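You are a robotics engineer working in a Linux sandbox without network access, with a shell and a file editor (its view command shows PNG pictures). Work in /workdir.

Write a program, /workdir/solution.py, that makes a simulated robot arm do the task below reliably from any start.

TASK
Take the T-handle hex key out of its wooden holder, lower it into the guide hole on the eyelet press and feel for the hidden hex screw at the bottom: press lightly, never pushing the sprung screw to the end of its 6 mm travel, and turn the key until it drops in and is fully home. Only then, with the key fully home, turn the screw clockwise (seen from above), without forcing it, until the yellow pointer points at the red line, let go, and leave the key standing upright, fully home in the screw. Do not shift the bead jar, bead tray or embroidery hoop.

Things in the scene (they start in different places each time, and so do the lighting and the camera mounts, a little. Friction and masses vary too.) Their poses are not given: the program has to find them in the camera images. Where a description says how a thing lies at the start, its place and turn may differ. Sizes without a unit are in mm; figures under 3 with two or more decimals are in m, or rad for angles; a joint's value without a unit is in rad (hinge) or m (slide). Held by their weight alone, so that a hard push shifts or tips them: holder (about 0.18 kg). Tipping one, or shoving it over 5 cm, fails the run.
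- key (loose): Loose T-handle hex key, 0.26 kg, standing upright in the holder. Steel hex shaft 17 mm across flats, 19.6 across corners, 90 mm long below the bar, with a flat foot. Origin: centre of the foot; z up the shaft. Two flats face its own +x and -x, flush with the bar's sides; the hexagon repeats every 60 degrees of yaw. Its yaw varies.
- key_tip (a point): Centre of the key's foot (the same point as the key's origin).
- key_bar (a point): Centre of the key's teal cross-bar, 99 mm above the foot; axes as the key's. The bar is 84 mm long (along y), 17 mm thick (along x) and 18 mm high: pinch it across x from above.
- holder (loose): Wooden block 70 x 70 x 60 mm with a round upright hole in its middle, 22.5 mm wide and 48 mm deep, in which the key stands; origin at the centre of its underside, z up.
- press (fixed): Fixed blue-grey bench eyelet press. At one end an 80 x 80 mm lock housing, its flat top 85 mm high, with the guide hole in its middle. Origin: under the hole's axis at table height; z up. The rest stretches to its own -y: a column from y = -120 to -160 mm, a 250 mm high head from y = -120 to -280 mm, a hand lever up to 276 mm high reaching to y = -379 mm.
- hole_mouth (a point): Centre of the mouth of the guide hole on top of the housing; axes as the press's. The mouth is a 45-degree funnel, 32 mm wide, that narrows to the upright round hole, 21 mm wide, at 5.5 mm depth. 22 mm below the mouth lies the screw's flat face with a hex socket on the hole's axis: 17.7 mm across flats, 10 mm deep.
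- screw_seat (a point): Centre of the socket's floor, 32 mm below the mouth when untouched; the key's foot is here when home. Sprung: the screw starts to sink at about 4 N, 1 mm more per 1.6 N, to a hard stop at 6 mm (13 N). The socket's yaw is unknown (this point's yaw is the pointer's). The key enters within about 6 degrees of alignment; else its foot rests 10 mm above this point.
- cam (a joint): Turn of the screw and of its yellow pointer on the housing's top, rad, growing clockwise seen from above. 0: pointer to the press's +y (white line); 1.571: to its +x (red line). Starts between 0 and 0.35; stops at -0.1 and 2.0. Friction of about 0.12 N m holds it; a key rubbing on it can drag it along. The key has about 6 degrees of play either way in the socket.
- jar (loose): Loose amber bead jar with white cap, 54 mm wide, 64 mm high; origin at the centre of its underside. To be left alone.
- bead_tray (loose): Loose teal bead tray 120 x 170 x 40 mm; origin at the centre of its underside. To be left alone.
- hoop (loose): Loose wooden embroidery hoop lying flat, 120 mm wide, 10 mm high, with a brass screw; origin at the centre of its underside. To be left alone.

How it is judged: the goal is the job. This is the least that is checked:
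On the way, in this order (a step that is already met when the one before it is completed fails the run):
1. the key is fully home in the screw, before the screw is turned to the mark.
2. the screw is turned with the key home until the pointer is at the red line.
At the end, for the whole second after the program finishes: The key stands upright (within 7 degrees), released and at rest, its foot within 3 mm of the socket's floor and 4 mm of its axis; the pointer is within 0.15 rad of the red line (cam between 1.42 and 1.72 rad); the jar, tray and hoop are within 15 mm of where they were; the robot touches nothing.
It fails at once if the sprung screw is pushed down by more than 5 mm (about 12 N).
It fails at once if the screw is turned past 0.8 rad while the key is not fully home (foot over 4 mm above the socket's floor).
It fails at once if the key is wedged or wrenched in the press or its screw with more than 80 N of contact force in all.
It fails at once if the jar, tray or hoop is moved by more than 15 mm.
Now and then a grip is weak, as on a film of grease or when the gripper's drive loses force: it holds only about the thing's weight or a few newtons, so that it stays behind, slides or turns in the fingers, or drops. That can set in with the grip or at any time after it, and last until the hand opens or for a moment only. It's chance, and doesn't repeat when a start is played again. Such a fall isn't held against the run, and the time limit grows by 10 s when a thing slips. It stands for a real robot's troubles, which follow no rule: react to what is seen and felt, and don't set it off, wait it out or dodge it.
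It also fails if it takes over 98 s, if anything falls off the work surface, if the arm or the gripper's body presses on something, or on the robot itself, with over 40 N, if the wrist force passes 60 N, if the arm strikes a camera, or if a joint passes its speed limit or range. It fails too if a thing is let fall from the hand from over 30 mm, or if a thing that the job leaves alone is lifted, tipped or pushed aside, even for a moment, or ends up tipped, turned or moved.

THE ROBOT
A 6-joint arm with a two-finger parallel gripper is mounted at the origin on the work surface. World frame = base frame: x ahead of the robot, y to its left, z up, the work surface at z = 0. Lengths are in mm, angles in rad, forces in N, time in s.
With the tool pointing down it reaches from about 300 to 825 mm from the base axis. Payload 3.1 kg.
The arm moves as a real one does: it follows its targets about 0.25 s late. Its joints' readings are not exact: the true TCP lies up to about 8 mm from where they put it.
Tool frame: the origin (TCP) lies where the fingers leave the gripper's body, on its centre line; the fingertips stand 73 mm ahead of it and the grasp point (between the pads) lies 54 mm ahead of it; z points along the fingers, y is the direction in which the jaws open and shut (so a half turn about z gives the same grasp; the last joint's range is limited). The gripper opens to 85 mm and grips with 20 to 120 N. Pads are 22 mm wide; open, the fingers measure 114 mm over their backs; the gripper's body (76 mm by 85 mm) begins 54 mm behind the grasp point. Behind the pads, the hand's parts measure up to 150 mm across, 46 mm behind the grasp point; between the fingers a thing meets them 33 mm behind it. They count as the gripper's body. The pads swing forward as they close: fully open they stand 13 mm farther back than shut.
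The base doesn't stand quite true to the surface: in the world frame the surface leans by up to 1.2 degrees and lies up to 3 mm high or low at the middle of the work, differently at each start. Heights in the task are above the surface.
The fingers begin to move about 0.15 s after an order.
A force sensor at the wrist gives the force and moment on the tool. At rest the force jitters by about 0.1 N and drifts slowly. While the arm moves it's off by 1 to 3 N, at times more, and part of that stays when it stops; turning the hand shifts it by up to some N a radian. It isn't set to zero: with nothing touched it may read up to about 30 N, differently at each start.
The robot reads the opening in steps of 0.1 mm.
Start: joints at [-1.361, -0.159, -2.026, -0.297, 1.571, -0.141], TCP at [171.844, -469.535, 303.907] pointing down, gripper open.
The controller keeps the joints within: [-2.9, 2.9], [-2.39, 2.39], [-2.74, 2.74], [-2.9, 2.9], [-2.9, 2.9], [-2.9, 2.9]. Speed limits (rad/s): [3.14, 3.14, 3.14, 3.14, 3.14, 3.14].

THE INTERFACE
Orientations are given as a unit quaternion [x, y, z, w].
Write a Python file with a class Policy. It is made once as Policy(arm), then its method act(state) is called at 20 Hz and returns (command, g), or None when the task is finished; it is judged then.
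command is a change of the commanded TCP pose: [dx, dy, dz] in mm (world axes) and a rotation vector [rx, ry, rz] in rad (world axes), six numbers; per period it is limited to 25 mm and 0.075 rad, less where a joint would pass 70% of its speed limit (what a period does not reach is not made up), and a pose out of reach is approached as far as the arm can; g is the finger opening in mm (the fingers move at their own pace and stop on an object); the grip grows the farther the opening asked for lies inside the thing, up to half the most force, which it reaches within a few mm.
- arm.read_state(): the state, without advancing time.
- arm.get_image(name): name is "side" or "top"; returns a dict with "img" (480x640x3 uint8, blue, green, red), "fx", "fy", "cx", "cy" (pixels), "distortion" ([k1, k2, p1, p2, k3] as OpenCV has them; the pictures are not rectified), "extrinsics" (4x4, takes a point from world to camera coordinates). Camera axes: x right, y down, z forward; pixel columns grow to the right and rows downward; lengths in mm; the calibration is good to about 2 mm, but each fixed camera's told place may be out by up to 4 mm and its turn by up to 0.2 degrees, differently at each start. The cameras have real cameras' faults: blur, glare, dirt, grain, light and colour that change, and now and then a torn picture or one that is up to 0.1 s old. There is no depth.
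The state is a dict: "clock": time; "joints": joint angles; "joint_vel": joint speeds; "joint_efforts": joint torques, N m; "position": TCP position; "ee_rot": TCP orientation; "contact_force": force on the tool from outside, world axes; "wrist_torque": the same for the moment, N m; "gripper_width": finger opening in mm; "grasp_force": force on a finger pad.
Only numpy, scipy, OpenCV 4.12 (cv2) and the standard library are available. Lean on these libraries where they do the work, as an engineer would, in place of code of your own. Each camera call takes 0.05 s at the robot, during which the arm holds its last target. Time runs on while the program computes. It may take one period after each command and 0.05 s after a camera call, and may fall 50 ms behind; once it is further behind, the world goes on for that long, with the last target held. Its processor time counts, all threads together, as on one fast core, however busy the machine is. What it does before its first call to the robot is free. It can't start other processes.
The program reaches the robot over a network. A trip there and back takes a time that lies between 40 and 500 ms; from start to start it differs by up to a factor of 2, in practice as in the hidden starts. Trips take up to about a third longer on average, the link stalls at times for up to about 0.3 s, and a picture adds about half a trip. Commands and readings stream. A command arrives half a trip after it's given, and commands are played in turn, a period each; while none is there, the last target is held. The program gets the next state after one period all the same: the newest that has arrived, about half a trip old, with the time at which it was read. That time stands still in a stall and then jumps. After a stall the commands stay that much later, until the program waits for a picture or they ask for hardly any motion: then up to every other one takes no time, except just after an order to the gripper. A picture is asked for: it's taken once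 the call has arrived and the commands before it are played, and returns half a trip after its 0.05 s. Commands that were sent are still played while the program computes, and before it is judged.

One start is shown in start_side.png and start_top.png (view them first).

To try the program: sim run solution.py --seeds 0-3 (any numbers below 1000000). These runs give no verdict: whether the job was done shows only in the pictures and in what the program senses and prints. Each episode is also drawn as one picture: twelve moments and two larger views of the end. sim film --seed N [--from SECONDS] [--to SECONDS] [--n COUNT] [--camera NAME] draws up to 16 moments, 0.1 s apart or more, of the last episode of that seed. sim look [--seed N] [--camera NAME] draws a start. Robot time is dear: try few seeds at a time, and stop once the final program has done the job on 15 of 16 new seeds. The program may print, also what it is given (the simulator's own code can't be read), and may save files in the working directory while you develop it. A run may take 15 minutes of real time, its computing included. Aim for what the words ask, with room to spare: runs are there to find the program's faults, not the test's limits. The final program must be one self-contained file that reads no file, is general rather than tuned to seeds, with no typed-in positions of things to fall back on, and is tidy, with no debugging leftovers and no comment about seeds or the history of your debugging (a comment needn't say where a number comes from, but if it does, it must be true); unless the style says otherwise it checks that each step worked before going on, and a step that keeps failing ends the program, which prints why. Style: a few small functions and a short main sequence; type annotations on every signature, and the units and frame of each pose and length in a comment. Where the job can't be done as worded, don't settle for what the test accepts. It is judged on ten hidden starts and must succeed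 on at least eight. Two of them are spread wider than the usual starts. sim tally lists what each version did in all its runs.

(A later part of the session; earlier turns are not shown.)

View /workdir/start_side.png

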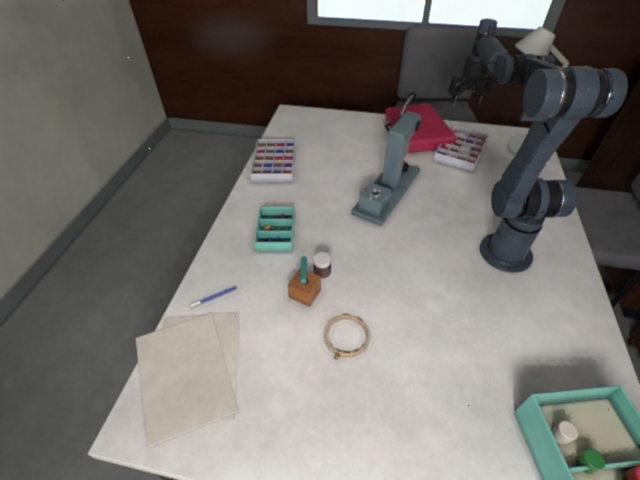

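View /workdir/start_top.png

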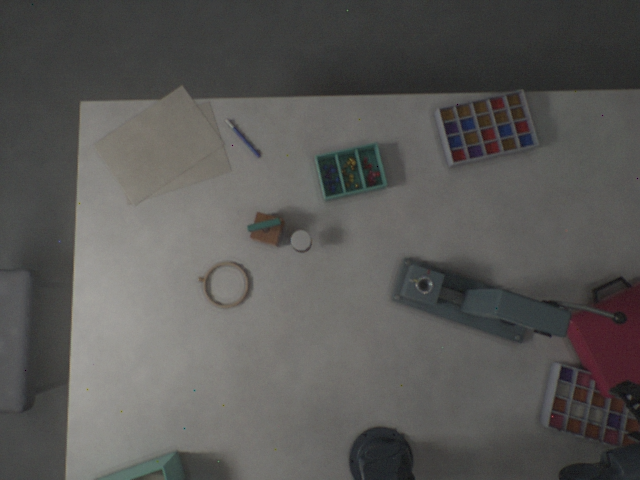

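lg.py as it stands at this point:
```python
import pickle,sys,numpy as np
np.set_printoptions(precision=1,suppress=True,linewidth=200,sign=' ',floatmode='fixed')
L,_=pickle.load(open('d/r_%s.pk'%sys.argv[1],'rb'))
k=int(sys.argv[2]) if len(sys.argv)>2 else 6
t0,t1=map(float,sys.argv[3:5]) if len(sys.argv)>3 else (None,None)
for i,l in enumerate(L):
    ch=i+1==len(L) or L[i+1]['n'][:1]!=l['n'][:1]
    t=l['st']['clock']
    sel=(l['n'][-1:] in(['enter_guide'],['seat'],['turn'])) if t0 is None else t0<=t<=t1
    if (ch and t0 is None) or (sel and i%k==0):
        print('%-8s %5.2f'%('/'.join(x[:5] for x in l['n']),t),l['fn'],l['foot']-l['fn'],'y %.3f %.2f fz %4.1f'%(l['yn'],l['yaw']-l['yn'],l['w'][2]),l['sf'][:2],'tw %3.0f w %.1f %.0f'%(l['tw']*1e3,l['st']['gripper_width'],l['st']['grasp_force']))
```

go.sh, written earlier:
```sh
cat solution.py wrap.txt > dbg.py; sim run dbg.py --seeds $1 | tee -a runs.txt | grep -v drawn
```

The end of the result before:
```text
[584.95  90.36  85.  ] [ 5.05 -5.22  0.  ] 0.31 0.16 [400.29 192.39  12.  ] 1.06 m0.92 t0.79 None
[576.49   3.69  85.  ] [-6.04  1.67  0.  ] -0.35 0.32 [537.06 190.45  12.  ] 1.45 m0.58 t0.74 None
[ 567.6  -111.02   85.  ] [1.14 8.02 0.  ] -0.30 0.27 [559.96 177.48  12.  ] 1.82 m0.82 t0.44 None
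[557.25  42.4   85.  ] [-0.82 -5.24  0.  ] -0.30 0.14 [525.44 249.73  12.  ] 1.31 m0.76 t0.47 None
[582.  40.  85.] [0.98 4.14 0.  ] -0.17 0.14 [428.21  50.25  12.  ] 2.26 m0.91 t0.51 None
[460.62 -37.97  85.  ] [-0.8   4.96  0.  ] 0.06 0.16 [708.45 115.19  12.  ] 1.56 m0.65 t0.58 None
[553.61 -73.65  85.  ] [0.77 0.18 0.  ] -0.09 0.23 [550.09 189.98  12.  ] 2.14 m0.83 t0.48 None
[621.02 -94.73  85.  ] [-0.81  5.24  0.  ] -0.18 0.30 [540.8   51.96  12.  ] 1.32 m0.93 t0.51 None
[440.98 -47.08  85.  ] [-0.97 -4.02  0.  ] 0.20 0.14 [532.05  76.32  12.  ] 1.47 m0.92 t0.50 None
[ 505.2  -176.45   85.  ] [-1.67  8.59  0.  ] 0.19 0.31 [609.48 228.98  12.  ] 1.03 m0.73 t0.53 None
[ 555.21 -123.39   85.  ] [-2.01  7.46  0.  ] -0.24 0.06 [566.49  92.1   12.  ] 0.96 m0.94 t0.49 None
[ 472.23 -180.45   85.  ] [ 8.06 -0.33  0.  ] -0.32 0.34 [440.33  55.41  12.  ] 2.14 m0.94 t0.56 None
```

```bash
cd /workdir; bash go.sh 0-2
```

```text
seed 0: ran (40.31 s, 0.57 s of it while the program computed)
  peaks (forces smoothed over 0.04 s; joint_speed as a share of its limit): {'wrist_N': 8.64, 'joint_speed': 0.46}
  printed:
    look 0.0 0.3200000000000006 None
     fit [-0.8 -4.5 -0.2] yaw 1.450 tilt 0.0 grip -0.0 match 0.55
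     fit [ 5.9 -1.1  2.2] yaw 0.171 tilt 0.2 grip -0.0 match 0.89
    mouth err [  2.07270335   0.98963484 -33.60199993]
     fit [ 0.1 -0.5  0. ] yaw 1.589 tilt 0.0 grip 0.0 match 0.84
     fit [ 0.7  1.3 -1.1] yaw 1.598 tilt 0.0 grip 0.0 match 0.81
    look 38.0 1.5400000000000018 (np.float64(34.5), np.float64(1.5892640567109177))
    Done: the key is home and the pointer is at the red line.
    log 15748354330
seed 1: ran (59.74 s, 0.94 s of it while the program computed)
  peaks (forces smoothed over 0.04 s; joint_speed as a share of its limit): {'wrist_N': 8.47, 'joint_speed': 0.28}
  printed:
    look 0.0 0.16000000000000048 None
     fit [-0.2 -0.6 -0. ] yaw 1.062 tilt 0.0 grip 0.0 match 0.92
     fit [-1.6 -0.6  0.3] yaw 0.187 tilt -0.4 grip -3.6 match 0.78
    mouth err [ -1.49632335  -3.03604125 -38.58975064]
     fit [-1.3  0.7 -0.2] yaw 2.550 tilt 0.0 grip -0.0 match 0.87
     fit [ 0.2 -0.5  0.5] yaw 2.548 tilt 0.0 grip 0.0 match 0.83
    look 35.1167 0.730000000000001 (np.float64(31.0), np.float64(2.550455170059399))
    Trying again: the key presses too hard.
     fit [0.2 0.8 0. ] yaw 1.883 tilt 0.0 grip 0.0 match 0.87
     fit [-0.4 -1.3  1.2] yaw 1.885 tilt 0.0 grip 0.0 match 0.79
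    look 46.7083 1.3900000000000015 (np.float64(29.5), np.float64(1.8826381990575982))
    mouth err [ -0.94932192  -0.55526344 -34.30741814]
     fit [-1.   1.1 -0.2] yaw 1.703 tilt 0.0 grip 0.0 match 0.91
     fit [-0.9 -1.5  1.2] yaw 1.689 tilt 0.0 grip 0.0 match 0.81
    look 57.4 1.5600000000000018 (np.float64(29.25), np.float64(1.7028112364012864))
    Done: the key is home and the pointer is at the red line.
    log 15798364085
seed 2: ran (52.2 s, 0.98 s of it while the program computed)
  peaks (forces smoothed over 0.04 s; joint_speed as a share of its limit): {'wrist_N': 8.99, 'joint_speed': 0.5}
  printed:
    look 0.0 0.26000000000000056 None
     fit [ 0.6 -2.8  0.1] yaw 1.818 tilt 0.0 grip 0.0 match 0.82
     fit [-2.5 -2.8  2. ] yaw 0.156 tilt 1.2 grip 5.2 match 0.86
    Trying again: the key presses too hard.
     fit [ 0.3 -1.   0.1] yaw 2.041 tilt 0.0 grip 0.0 match 0.82
     fit [-1.6  1.1 -1.3] yaw 2.045 tilt 0.0 grip -0.0 match 0.82
    look 37.375 1.0000000000000013 (np.float64(34.75), np.float64(2.0405073786159167))
    Trying again: the key presses too hard.
     fit [-1.   0.8 -0.2] yaw 1.425 tilt 0.0 grip 0.0 match 0.83
     fit [-0.4  2.2 -2. ] yaw 1.420 tilt 0.0 grip 0.0 match 0.82
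    look 49.8083 1.5500000000000016 (np.float64(36.75), np.float64(1.4247701541387578))
    Done: the key is home and the pointer is at the red line.
    log 15766644947
3 run
```

```bash
cd /workdir; python3 lg.py 15748354330 7; python3 lg.py 15798364085 6 | head -75;  python3 lg.py 15766644947 6 28 34
```

```text
grip/pause  8.49 [ 537.0  189.7   12.2] [ 0.1  0.7 -0.2] y -1.692 0.00 fz  3.1 [ 0.4 -0.1] tw   0 w 16.0 61
move      9.89 [ 536.8  189.8   95.2] [  0.2   0.6  24.8] y -1.692 -0.00 fz -0.9 [-0.0  0.0] tw   1 w 16.0 61
gauge/pause 18.45 [542.9  -6.2  90.7] [ 1.4  0.3  8.1] y 0.171 -0.00 fz  0.4 [ 0.1  0.0] tw  -1 w 16.0 61
enter    20.70 [ 570.6    6.4   84.9] [ 0.2  0.4 -2.3] y 0.212 -0.00 fz -0.1 [-0.0  0.0] tw   2 w 16.0 61
enter    21.05 [ 570.5    6.4   83.0] [ 0.2  0.4 -2.3] y 0.212 0.00 fz  0.1 [ 0.0  0.0] tw  -3 w 16.0 61
enter    21.40 [ 570.5    6.4   81.0] [ 0.2  0.4 -2.3] y 0.212 -0.00 fz  0.1 [-0.0  0.0] tw  -6 w 16.0 61
enter    21.75 [ 570.7    6.5   79.5] [ 0.0  0.3 -1.9] y 0.212 -0.00 fz  1.3 [ 0.2  0.9] tw   2 w 16.0 61
enter    22.10 [ 570.9    6.8   78.5] [-0.1  0.2 -1.1] y 0.212 -0.00 fz  4.5 [ 0.6  2.4] tw  11 w 16.0 61
enter    22.46 [ 570.9    6.9   78.1] [-0.0  0.3 -0.7] y 0.213 -0.00 fz  6.1 [ 1.0  3.5] tw  11 w 16.0 61
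enter    22.79 [ 570.9    6.9   78.0] [ 0.1  0.6 -0.6] y 0.213 -0.00 fz  7.8 [ 0.9  4.7] tw  11 w 16.0 62
enter    23.15 [ 570.9    7.3   77.7] [ 0.2  0.7 -0.3] y 0.214 -0.00 fz  8.2 [ 1.2  4.4] tw   6 w 16.0 62
enter    23.50 [ 570.9    7.6   77.5] [ 0.3  0.8 -0.2] y 0.214 -0.00 fz  7.9 [ 1.2  4.4] tw   8 w 16.0 62
enter    23.81 [ 570.9    7.8   77.4] [ 0.4  1.0 -0.1] y 0.212 -0.00 fz  8.1 [ 1.3  4.3] tw  -2 w 16.0 62
enter    24.06 [ 570.9    8.0   77.1] [ 0.5  1.1 -0.2] y 0.212 -0.00 fz  7.7 [ 1.3  4.4] tw  17 w 16.0 62
enter    24.55 [ 570.7    8.6   75.9] [ 0.8  1.0 -1.2] y 0.212 -0.00 fz  4.5 [ 2.4  4.6] tw  13 w 16.0 61
enter    24.80 [ 571.0    8.8   75.4] [ 0.6  1.1 -1.7] y 0.212 0.00 fz  2.3 [ 1.1  4.2] tw   3 w 16.0 61
seat     24.90 [ 570.6    9.1   73.4] [ 1.2  0.8 -4.3] y 0.212 -0.00 fz -0.5 [ 3.6  5.2] tw   9 w 16.0 60
seat     25.25 [ 571.0    9.4   69.8] [ 1.0  1.0 -4.0] y 0.212 0.00 fz  1.0 [ 1.5  4.3] tw   9 w 16.0 61
seat     25.60 [ 571.5    9.5   66.3] [ 0.6  1.2 -2.2] y 0.212 0.00 fz  0.5 [ 0.5  3.1] tw  10 w 16.0 61
seat     25.96 [ 571.6    9.8   64.2] [ 0.4  1.1 -2.1] y 0.212 0.00 fz  0.8 [-0.3  2.1] tw   2 w 16.0 61
seat     26.31 [ 571.7   10.0   62.3] [ 0.3  1.0 -2.2] y 0.212 0.00 fz  0.2 [-0.6  1.4] tw -12 w 16.0 61
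seat     26.65 [ 571.8   10.2   60.8] [ 0.1  0.9 -2.0] y 0.212 -0.00 fz  2.4 [-1.6  1.2] tw   5 w 16.0 61
seat     26.92 [ 572.0   10.3   60.0] [-0.2  0.8 -1.2] y 0.212 -0.03 fz  5.2 [-2.4  0.6] tw  -2 w 16.0 61
seat     27.35 [ 571.8   10.3   59.3] [-0.2  0.8 -0.7] y 0.206 -0.11 fz  5.8 [-1.0 -0.1] tw  -1 w 16.0 62
seat     27.70 [ 571.6   10.5   59.0] [ 0.0  0.6 -0.7] y 0.141 -0.13 fz  6.0 [ 0.4 -0.3] tw  16 w 16.0 62
seat     28.06 [ 571.5   10.5   58.9] [ 0.2  0.6 -0.6] y 0.053 -0.13 fz  6.9 [ 0.5 -0.3] tw  16 w 16.0 62
seat     28.40 [ 571.5   10.5   58.4] [ 0.2  0.6 -0.5] y -0.032 -0.13 fz  7.4 [ 0.5 -0.9] tw  13 w 16.0 62
seat     28.75 [ 571.5   10.4   58.4] [ 0.2  0.7 -0.4] y -0.119 -0.08 fz  7.3 [ 0.9 -1.1] tw  14 w 16.0 62
seat     29.11 [ 571.5   10.3   57.9] [ 0.3  0.7 -0.2] y -0.174 -0.11 fz  7.9 [ 1.0 -1.1] tw  20 w 16.0 62
seat     29.45 [ 571.5   10.3   57.9] [ 0.3  0.7 -0.2] y -0.247 -0.13 fz  8.0 [ 0.8 -1.3] tw  40 w 16.0 62
seat     29.80 [ 571.3   10.5   56.4] [ 0.7  0.4 -2.3] y -0.333 -0.09 fz -0.5 [ 6.1 -0.9] tw  63 w 16.0 61
seat     30.14 [ 571.6   10.3   55.6] [ 1.0  0.5 -1.7] y -0.408 -0.02 fz  2.0 [ 5.4 -0.8] tw  54 w 16.0 61
seat     30.50 [ 572.0   10.2   53.6] [ 1.0  0.5 -1.7] y -0.425 -0.00 fz  2.2 [ 4.2 -0.8] tw  65 w 16.0 61
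seat     30.86 [ 572.5   10.2   52.1] [ 0.7  0.5 -1.6] y -0.426 0.00 fz  2.7 [ 1.3 -0.8] tw  74 w 16.0 61
seat     31.20 [ 572.8   10.1   50.8] [ 0.4  0.5 -1.0] y -0.426 0.00 fz  4.6 [-0.8 -0.9] tw  53 w 16.0 61
seat     31.35 [ 572.9   10.1   50.4] [ 0.3  0.5 -0.9] y -0.426 0.00 fz  5.2 [-1.5 -0.9] tw  73 w 16.0 62
turn     31.56 [ 573.0   10.1   49.9] [ 0.2  0.5 -0.7] y -0.426 -0.04 fz  5.9 [-2.0 -0.8] tw  70 w 16.0 62
turn     31.82 [ 573.0   10.1   49.6] [-0.0  0.5 -0.5] y -0.441 -0.12 fz  6.5 [-2.1 -0.9] tw 145 w 16.0 62
turn     32.25 [ 572.9    9.9   49.3] [-0.1  0.5 -0.6] y -0.510 -0.21 fz  6.2 [-1.4 -0.8] tw 157 w 16.0 62
turn     32.60 [ 572.9    9.7   49.3] [-0.1  0.7 -0.6] y -0.636 -0.24 fz  7.1 [-0.8 -0.8] tw 161 w 16.0 62
turn     32.95 [ 572.9    9.4   49.3] [-0.1  1.1 -0.6] y -0.791 -0.24 fz  6.4 [-0.4 -0.8] tw 154 w 16.0 62
turn     33.30 [ 572.9    9.0   49.3] [-0.1  1.4 -0.6] y -0.949 -0.24 fz  6.8 [-0.1 -0.8] tw 175 w 16.0 62
turn     33.66 [ 573.0    8.6   49.4] [-0.2  1.8 -0.7] y -1.111 -0.24 fz  7.1 [-0.0 -0.8] tw 181 w 16.0 62
turn     34.00 [ 572.9    8.2   49.3] [-0.2  2.2 -0.7] y -1.265 -0.24 fz  7.5 [-0.1 -0.7] tw 178 w 16.0 62
turn     34.34 [ 572.9    7.8   49.3] [-0.1  2.5 -0.6] y -1.420 -0.24 fz  6.4 [-0.6 -0.7] tw 189 w 16.0 62
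turn     34.70 [ 572.9    7.5   49.3] [-0.1  2.8 -0.6] y -1.581 -0.11 fz  6.8 [-1.1 -0.6] tw 192 w 16.0 62
turn     35.04 [ 572.9    7.7   49.3] [-0.2  2.6 -0.6] y -1.682 -0.01 fz  6.4 [-1.4 -1.9] tw 181 w 16.0 62
stand/arriv 37.95 [ 529.2 -164.8  239.8] [ -9.2 -14.5  -4.8] y -2.016 -0.03 fz  4.8 [-0.0  0.3] tw  71 w 56.0 0
         38.00 [ 525.7 -172.2  239.5] [-5.7 -7.0 -4.5] y -2.027 -0.02 fz  2.9 [-0.1  0.3] tw  45 w 56.0 0
grip/pause  8.68 [ 400.3  192.4   12.1] [-0.0 -0.0 -0.1] y 1.062 0.00 fz  2.2 [-0.3  0.1] tw  15 w 16.0 61
move     10.09 [ 399.7  192.3   93.9] [  0.6   0.1  26.1] y 1.062 -0.00 fz  0.1 [-0.1  0.0] tw  -2 w 16.4 36
gauge/pause 17.73 [ 568.1   63.7   93.2] [ 0.7  0.2  5.7] y 0.187 -0.00 fz -0.1 [ 0.0  0.0] tw   3 w 16.5 37
enter    20.02 [ 590.2   92.0   83.3] [-0.1 -0.0 -2.3] y 0.825 0.00 fz -0.0 [-0.0 -0.0] tw  10 w 16.5 37
enter    20.32 [ 590.2   92.0   82.5] [-0.0 -0.0 -2.3] y 0.825 -0.00 fz -0.2 [-0.0  0.0] tw  -6 w 16.5 37
enter    20.62 [ 590.2   92.0   80.8] [-0.0 -0.0 -2.3] y 0.825 -0.00 fz -0.1 [ 0.1  0.0] tw  -9 w 16.5 37
enter    20.92 [ 590.2   92.0   79.1] [-0.0 -0.0 -2.3] y 0.825 -0.00 fz -0.1 [ 0.0  0.0] tw -13 w 16.5 37
enter    21.22 [ 590.2   92.0   77.4] [ 0.0 -0.0 -2.3] y 0.825 -0.00 fz -0.0 [ 0.1  0.0] tw  -1 w 16.5 37
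enter    21.51 [ 590.2   92.0   75.7] [ 0.0 -0.0 -2.3] y 0.825 -0.00 fz -0.2 [ 0.0 -0.1] tw  10 w 16.5 37
enter    21.82 [ 590.2   92.0   74.0] [ 0.0 -0.0 -2.1] y 0.825 -0.00 fz  0.6 [-0.2 -0.0] tw  -9 w 16.5 37
enter    22.12 [ 590.1   92.4   72.3] [ 0.1 -0.4 -2.3] y 0.825 -0.00 fz -0.0 [-0.2  0.0] tw  -2 w 16.5 36
seat     22.43 [ 590.2   92.4   70.4] [ 0.0 -0.4 -4.2] y 0.825 -0.00 fz  0.2 [-0.4  0.2] tw  -5 w 16.5 36
seat     22.71 [ 590.1   92.4   67.2] [ 0.0 -0.5 -4.2] y 0.825 -0.00 fz  0.2 [-0.4  0.2] tw  -7 w 16.5 36
seat     23.02 [ 590.1   92.7   64.0] [ 0.1 -0.7 -2.3] y 0.826 -0.00 fz  0.1 [-0.4  0.3] tw   7 w 16.5 36
seat     23.32 [ 590.1   92.8   62.4] [ 0.1 -0.8 -2.2] y 0.827 -0.00 fz  0.3 [-0.5  0.2] tw   2 w 16.5 36
seat     23.62 [ 590.0   92.8   60.8] [ 0.1 -0.8 -2.2] y 0.827 -0.00 fz  0.3 [-0.5  0.3] tw  -7 w 16.5 36
seat     23.92 [ 590.0   92.9   59.2] [ 0.1 -0.9 -2.2] y 0.827 -0.00 fz  0.2 [-0.6  0.2] tw -18 w 16.5 36
seat     24.21 [ 590.0   92.9   57.5] [ 0.1 -0.9 -2.2] y 0.827 -0.00 fz  0.4 [-0.6  0.2] tw   2 w 16.5 36
seat     24.52 [ 590.3   93.6   56.7] [-0.1 -1.6 -2.0] y 0.828 -0.00 fz  2.9 [-0.5  0.1] tw  -9 w 16.5 37
seat     24.82 [ 590.3   93.5   55.7] [-0.1 -1.6 -1.0] y 0.828 -0.03 fz  5.1 [-0.3  0.6] tw   1 w 16.5 37
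seat     25.12 [ 590.1   92.5   54.9] [-0.0 -0.4 -0.8] y 0.815 -0.05 fz  5.6 [-1.3  1.4] tw -11 w 16.5 38
seat     25.42 [ 590.1   92.1   54.3] [-0.1 -0.0 -0.8] y 0.773 -0.01 fz  5.9 [-1.4  1.4] tw  -0 w 16.5 39
seat     25.72 [ 590.1   92.1   53.7] [-0.1  0.2 -0.8] y 0.764 -0.00 fz  5.6 [-1.4  1.6] tw  -3 w 16.5 39
seat     26.02 [ 590.0   92.1   53.2] [-0.1  0.3 -0.7] y 0.763 0.00 fz  5.9 [-1.4  1.6] tw -10 w 16.5 40
seat     26.32 [ 589.9   92.0   52.7] [-0.1  0.4 -0.8] y 0.763 0.00 fz  5.6 [-1.2  1.4] tw   0 w 16.5 37
seat     26.62 [ 589.9   92.0   52.1] [-0.1  0.5 -0.8] y 0.762 0.00 fz  5.5 [-1.2  1.4] tw  -7 w 16.5 37
seat     26.80 [ 589.9   92.0   51.8] [-0.2  0.5 -0.7] y 0.762 0.00 fz  5.8 [-1.1  1.3] tw -13 w 16.5 37
seat     27.18 [ 589.8   92.0   51.2] [-0.2  0.6 -0.8] y 0.762 0.00 fz  5.6 [-1.1  1.2] tw  -4 w 16.6 37
turn     27.23 [ 589.8   92.0   51.1] [-0.2  0.6 -0.8] y 0.762 -0.01 fz  5.6 [-1.1  1.2] tw -17 w 16.6 37
turn     27.52 [ 589.7   92.0   50.6] [-0.2  0.7 -0.7] y 0.758 -0.06 fz  5.8 [-1.0  1.1] tw  14 w 16.6 37
turn     27.82 [ 589.7   91.9   50.1] [-0.2  0.8 -0.7] y 0.714 -0.08 fz  6.1 [-0.7  0.7] tw   0 w 16.6 37
turn     28.12 [ 589.7   92.3   49.7] [-0.2  0.4 -0.7] y 0.657 -0.08 fz  6.0 [ 0.1 -0.2] tw  -9 w 16.6 37
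turn     28.43 [ 589.6   92.4   49.1] [-0.0  0.3 -0.7] y 0.596 -0.08 fz  5.7 [ 0.0 -0.1] tw  -2 w 16.6 37
turn     28.72 [ 589.5   92.4   48.6] [ 0.0  0.3 -0.7] y 0.538 -0.09 fz  5.9 [-0.1 -0.1] tw  -8 w 16.6 37
turn     29.02 [ 589.5   92.3   48.0] [-0.0  0.4 -0.7] y 0.477 -0.08 fz  5.7 [-0.1 -0.1] tw  -8 w 16.6 37
turn     29.32 [ 589.6   92.2   47.6] [-0.0  0.4 -0.8] y 0.418 -0.16 fz  5.6 [ 0.0 -0.4] tw  -6 w 16.6 37
turn     29.62 [ 589.6   92.1   47.0] [-0.0  0.6 -0.8] y 0.313 -0.19 fz  5.5 [-0.0 -0.5] tw  -7 w 16.6 37
turn     29.92 [ 589.7   92.0   46.5] [-0.1  0.7 -0.5] y 0.181 -0.19 fz  6.5 [-0.5 -0.5] tw   0 w 16.2 64
turn     30.22 [ 589.7   91.4   46.2] [-0.2  1.2 -0.5] y 0.045 -0.19 fz  6.4 [-0.8 -0.6] tw  -5 w 16.2 64
turn     30.52 [ 589.1   90.6   44.0] [ 0.5  2.1  0.7] y -0.091 -0.19 fz  0.2 [ 2.3 -0.1] tw  12 w 16.2 63
turn     30.82 [ 589.4   90.3   43.6] [ 0.3  2.4  1.1] y -0.222 -0.19 fz  3.3 [-0.1 -0.6] tw 131 w 16.2 64
turn     31.12 [ 589.3   89.9   43.4] [ 0.4  2.7  1.3] y -0.362 -0.19 fz  3.7 [-0.3 -0.8] tw 139 w 16.2 64
turn     31.43 [ 589.1   89.6   43.1] [ 0.5  3.0  1.5] y -0.497 -0.19 fz  5.5 [ 0.3 -0.6] tw 143 w 16.2 64
turn     31.73 [ 588.9   89.4   42.9] [ 0.8  3.3  1.8] y -0.632 -0.12 fz  5.6 [ 1.0 -0.5] tw 152 w 16.2 64
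turn     32.02 [ 588.7   89.2   42.6] [ 1.0  3.4  2.1] y -0.736 -0.02 fz  5.0 [ 1.5 -0.7] tw 144 w 16.2 64
turn     32.07 [ 588.7   89.1   42.6] [ 1.1  3.5  2.1] y -0.742 -0.01 fz  4.9 [ 1.5 -0.6] tw 147 w 16.2 64
stand/arriv 35.07 [550.3 -87.8 240.2] [-10.1 -15.8  -5.2] y -1.074 -0.03 fz  1.7 [ 0.1  0.3] tw  41 w 56.0 0
grip/pause 40.96 [ 588.8   88.7   49.4] [-0.1  0.2 -0.2] y -0.591 0.00 fz  4.2 [-0.2 -0.0] tw  -7 w 16.0 62
seat     41.21 [ 588.8   88.7   49.4] [-0.1  0.2 -1.2] y -0.591 0.00 fz  4.1 [-0.2  0.1] tw   2 w 16.0 62
seat     41.26 [ 588.8   88.7   49.4] [-0.1  0.2 -1.2] y -0.591 0.00 fz  3.9 [-0.3  0.0] tw  12 w 16.0 62
turn     41.51 [ 588.8   88.7   48.7] [-0.2  0.2 -0.9] y -0.591 -0.05 fz  5.3 [-0.3 -0.0] tw   1 w 16.0 62
turn     41.82 [ 588.8   88.7   48.3] [-0.2  0.3 -0.8] y -0.626 -0.08 fz  6.2 [-0.1 -0.2] tw   8 w 16.0 62
turn     42.11 [ 588.7   88.7   47.7] [-0.1  0.3 -0.4] y -0.682 -0.08 fz  7.0 [-0.9 -0.2] tw  15 w 16.0 62
turn     42.41 [ 588.7   88.6   47.4] [-0.1  0.3 -0.3] y -0.741 -0.12 fz  7.3 [-1.4 -0.2] tw 136 w 16.0 62
turn     42.72 [ 588.6   88.5   47.2] [-0.1  0.4 -0.1] y -0.824 -0.17 fz  8.6 [-2.1 -0.3] tw 149 w 16.0 62
turn     43.02 [ 588.5   88.4   46.9] [-0.1  0.5 -0.2] y -0.950 -0.18 fz  8.1 [-2.9 -0.3] tw 145 w 16.0 62
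turn     43.32 [ 588.2   88.3   46.6] [-0.1  0.6 -0.0] y -1.084 -0.18 fz  8.3 [-3.7 -0.2] tw 162 w 16.0 63
turn     43.62 [ 588.0   88.2   46.3] [-0.2  0.6  0.2] y -1.219 -0.18 fz  9.5 [-4.3 -0.3] tw 171 w 16.0 63
turn     43.67 [ 587.9   88.2   46.2] [-0.2  0.6  0.3] y -1.242 -0.18 fz  9.7 [-4.4 -0.3] tw 176 w 16.0 63
stand/arriv 46.67 [547.5 -96.6 240.0] [ -8.5 -12.6  -5.0] y -1.748 -0.02 fz  1.2 [ 0.1  0.2] tw  74 w 56.0 0
grip/pause 52.40 [ 588.7   88.7   49.2] [ 0.0  0.3 -0.0] y -1.259 0.00 fz  4.5 [-2.6 -0.1] tw   4 w 16.0 62
seat     52.65 [ 588.7   88.7   49.2] [-0.1  0.3 -1.1] y -1.259 0.00 fz  4.4 [-2.6 -0.1] tw  -1 w 16.0 62
seat     52.70 [ 588.7   88.7   49.2] [-0.2  0.3 -1.1] y -1.259 0.00 fz  4.5 [-2.6 -0.1] tw  -1 w 16.0 62
turn     52.95 [ 588.6   88.7   48.5] [-0.3  0.3 -0.8] y -1.259 -0.05 fz  5.5 [-2.7 -0.1] tw   1 w 16.0 62
turn     53.25 [ 588.5   88.5   48.0] [-0.3  0.4 -0.6] y -1.291 -0.08 fz  6.3 [-3.0 -0.2] tw  32 w 16.0 62
turn     53.56 [ 588.3   88.5   47.6] [-0.3  0.4 -0.5] y -1.350 -0.08 fz  6.8 [-3.6 -0.2] tw  42 w 16.0 62
turn     53.86 [ 588.1   88.5   47.3] [-0.4  0.4 -0.4] y -1.410 -0.14 fz  7.2 [-3.6 -0.3] tw 139 w 16.0 62
turn     54.16 [ 587.9   88.4   47.0] [-0.4  0.4 -0.2] y -1.506 -0.04 fz  7.7 [-3.7 -0.3] tw 142 w 16.0 62
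turn     54.36 [ 587.8   88.4   46.9] [-0.5  0.4 -0.1] y -1.539 -0.01 fz  8.0 [-3.5 -0.2] tw 140 w 16.0 62
stand/arriv 57.35 [548.0 -95.5 239.9] [ -8.9 -13.7  -4.9] y -1.875 -0.02 fz  1.9 [ 0.1  0.1] tw  25 w 56.0 0
         57.40 [ 545.3 -100.9  239.5] [-6.3 -8.3 -4.5] y -1.885 -0.02 fz  3.7 [-0.0 -0.1] tw  33 w 56.0 0
seat     28.13 [ 565.7 -102.1   57.6] [-0.1  0.4 -0.8] y 0.214 -0.08 fz  5.6 [-0.6  0.0] tw  22 w 15.9 61
seat     28.36 [ 565.7 -102.0   57.4] [-0.1  0.3 -0.6] y 0.174 -0.11 fz  6.3 [ 0.1 -0.4] tw   4 w 15.9 61
seat     28.73 [ 565.5 -101.8   57.1] [ 0.0  0.1 -0.6] y 0.094 -0.11 fz  6.4 [ 0.7 -0.6] tw  16 w 15.9 61
seat     29.03 [ 565.5 -101.7   56.7] [ 0.1 -0.0 -0.5] y 0.023 -0.11 fz  6.5 [ 0.4 -1.7] tw  23 w 15.9 61
seat     29.32 [ 565.6 -102.0   56.6] [ 0.0  0.2 -0.6] y -0.050 -0.11 fz  6.4 [ 0.3 -1.6] tw  13 w 15.9 61
seat     29.63 [ 565.6 -102.3   56.4] [ 0.1  0.4 -0.4] y -0.128 -0.11 fz  7.4 [ 0.8 -1.3] tw  11 w 15.9 61
seat     29.93 [ 565.5 -102.2   56.1] [ 0.2  0.2 -0.4] y -0.203 -0.11 fz  6.9 [ 1.4 -1.6] tw  11 w 15.9 61
seat     30.23 [ 565.5 -102.2   55.9] [ 0.3  0.1 -0.2] y -0.277 -0.11 fz  8.0 [ 1.5 -1.6] tw  24 w 15.9 61
seat     30.53 [ 565.6 -102.2   55.8] [ 0.3  0.1 -0.3] y -0.352 -0.11 fz  7.7 [ 1.2 -1.4] tw  35 w 15.9 61
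seat     30.63 [ 565.7 -102.3   55.7] [ 0.3  0.0 -0.2] y -0.377 -0.14 fz  8.1 [ 1.2 -1.3] tw  24 w 15.9 61
seat     31.13 [ 565.4 -102.2   54.1] [ 1.0 -0.2 -2.3] y -0.479 -0.04 fz -0.2 [ 5.8 -2.2] tw  63 w 15.9 60
seat     31.43 [ 565.8 -102.3   52.1] [ 0.9 -0.2 -1.9] y -0.509 -0.00 fz  1.5 [ 4.2 -1.7] tw  58 w 15.9 60
seat     31.73 [ 566.2 -102.5   50.4] [ 0.7 -0.1 -1.9] y -0.514 -0.00 fz  1.6 [ 2.1 -1.2] tw  56 w 15.9 60
seat     32.03 [ 566.7 -102.7   49.2] [ 0.3  0.1 -1.5] y -0.514 -0.00 fz  4.3 [-0.9 -0.4] tw  39 w 15.9 61
turn     32.33 [ 566.9 -102.8   48.1] [ 0.0  0.1 -0.7] y -0.514 -0.02 fz  6.0 [-2.1 -0.1] tw  53 w 15.9 61
turn     32.63 [ 566.9 -102.8   47.7] [-0.1  0.2 -0.5] y -0.524 -0.07 fz  6.5 [-2.0  0.4] tw 102 w 15.9 61
turn     32.93 [ 566.8 -102.7   47.5] [-0.2  0.1 -0.6] y -0.572 -0.14 fz  6.6 [-1.4  0.1] tw 145 w 15.9 61
turn     33.23 [ 566.8 -102.9   47.2] [-0.2  0.2 -0.5] y -0.666 -0.19 fz  6.5 [-0.8 -0.2] tw 161 w 15.9 61
turn     33.53 [ 566.9 -103.1   46.8] [-0.2  0.4 -0.2] y -0.800 -0.19 fz  8.2 [-0.5 -0.7] tw 155 w 15.9 61
turn     33.83 [ 567.0 -103.2   46.4] [-0.3  0.6 -0.0] y -0.931 -0.19 fz  8.5 [-0.4 -1.1] tw 153 w 15.9 61
```

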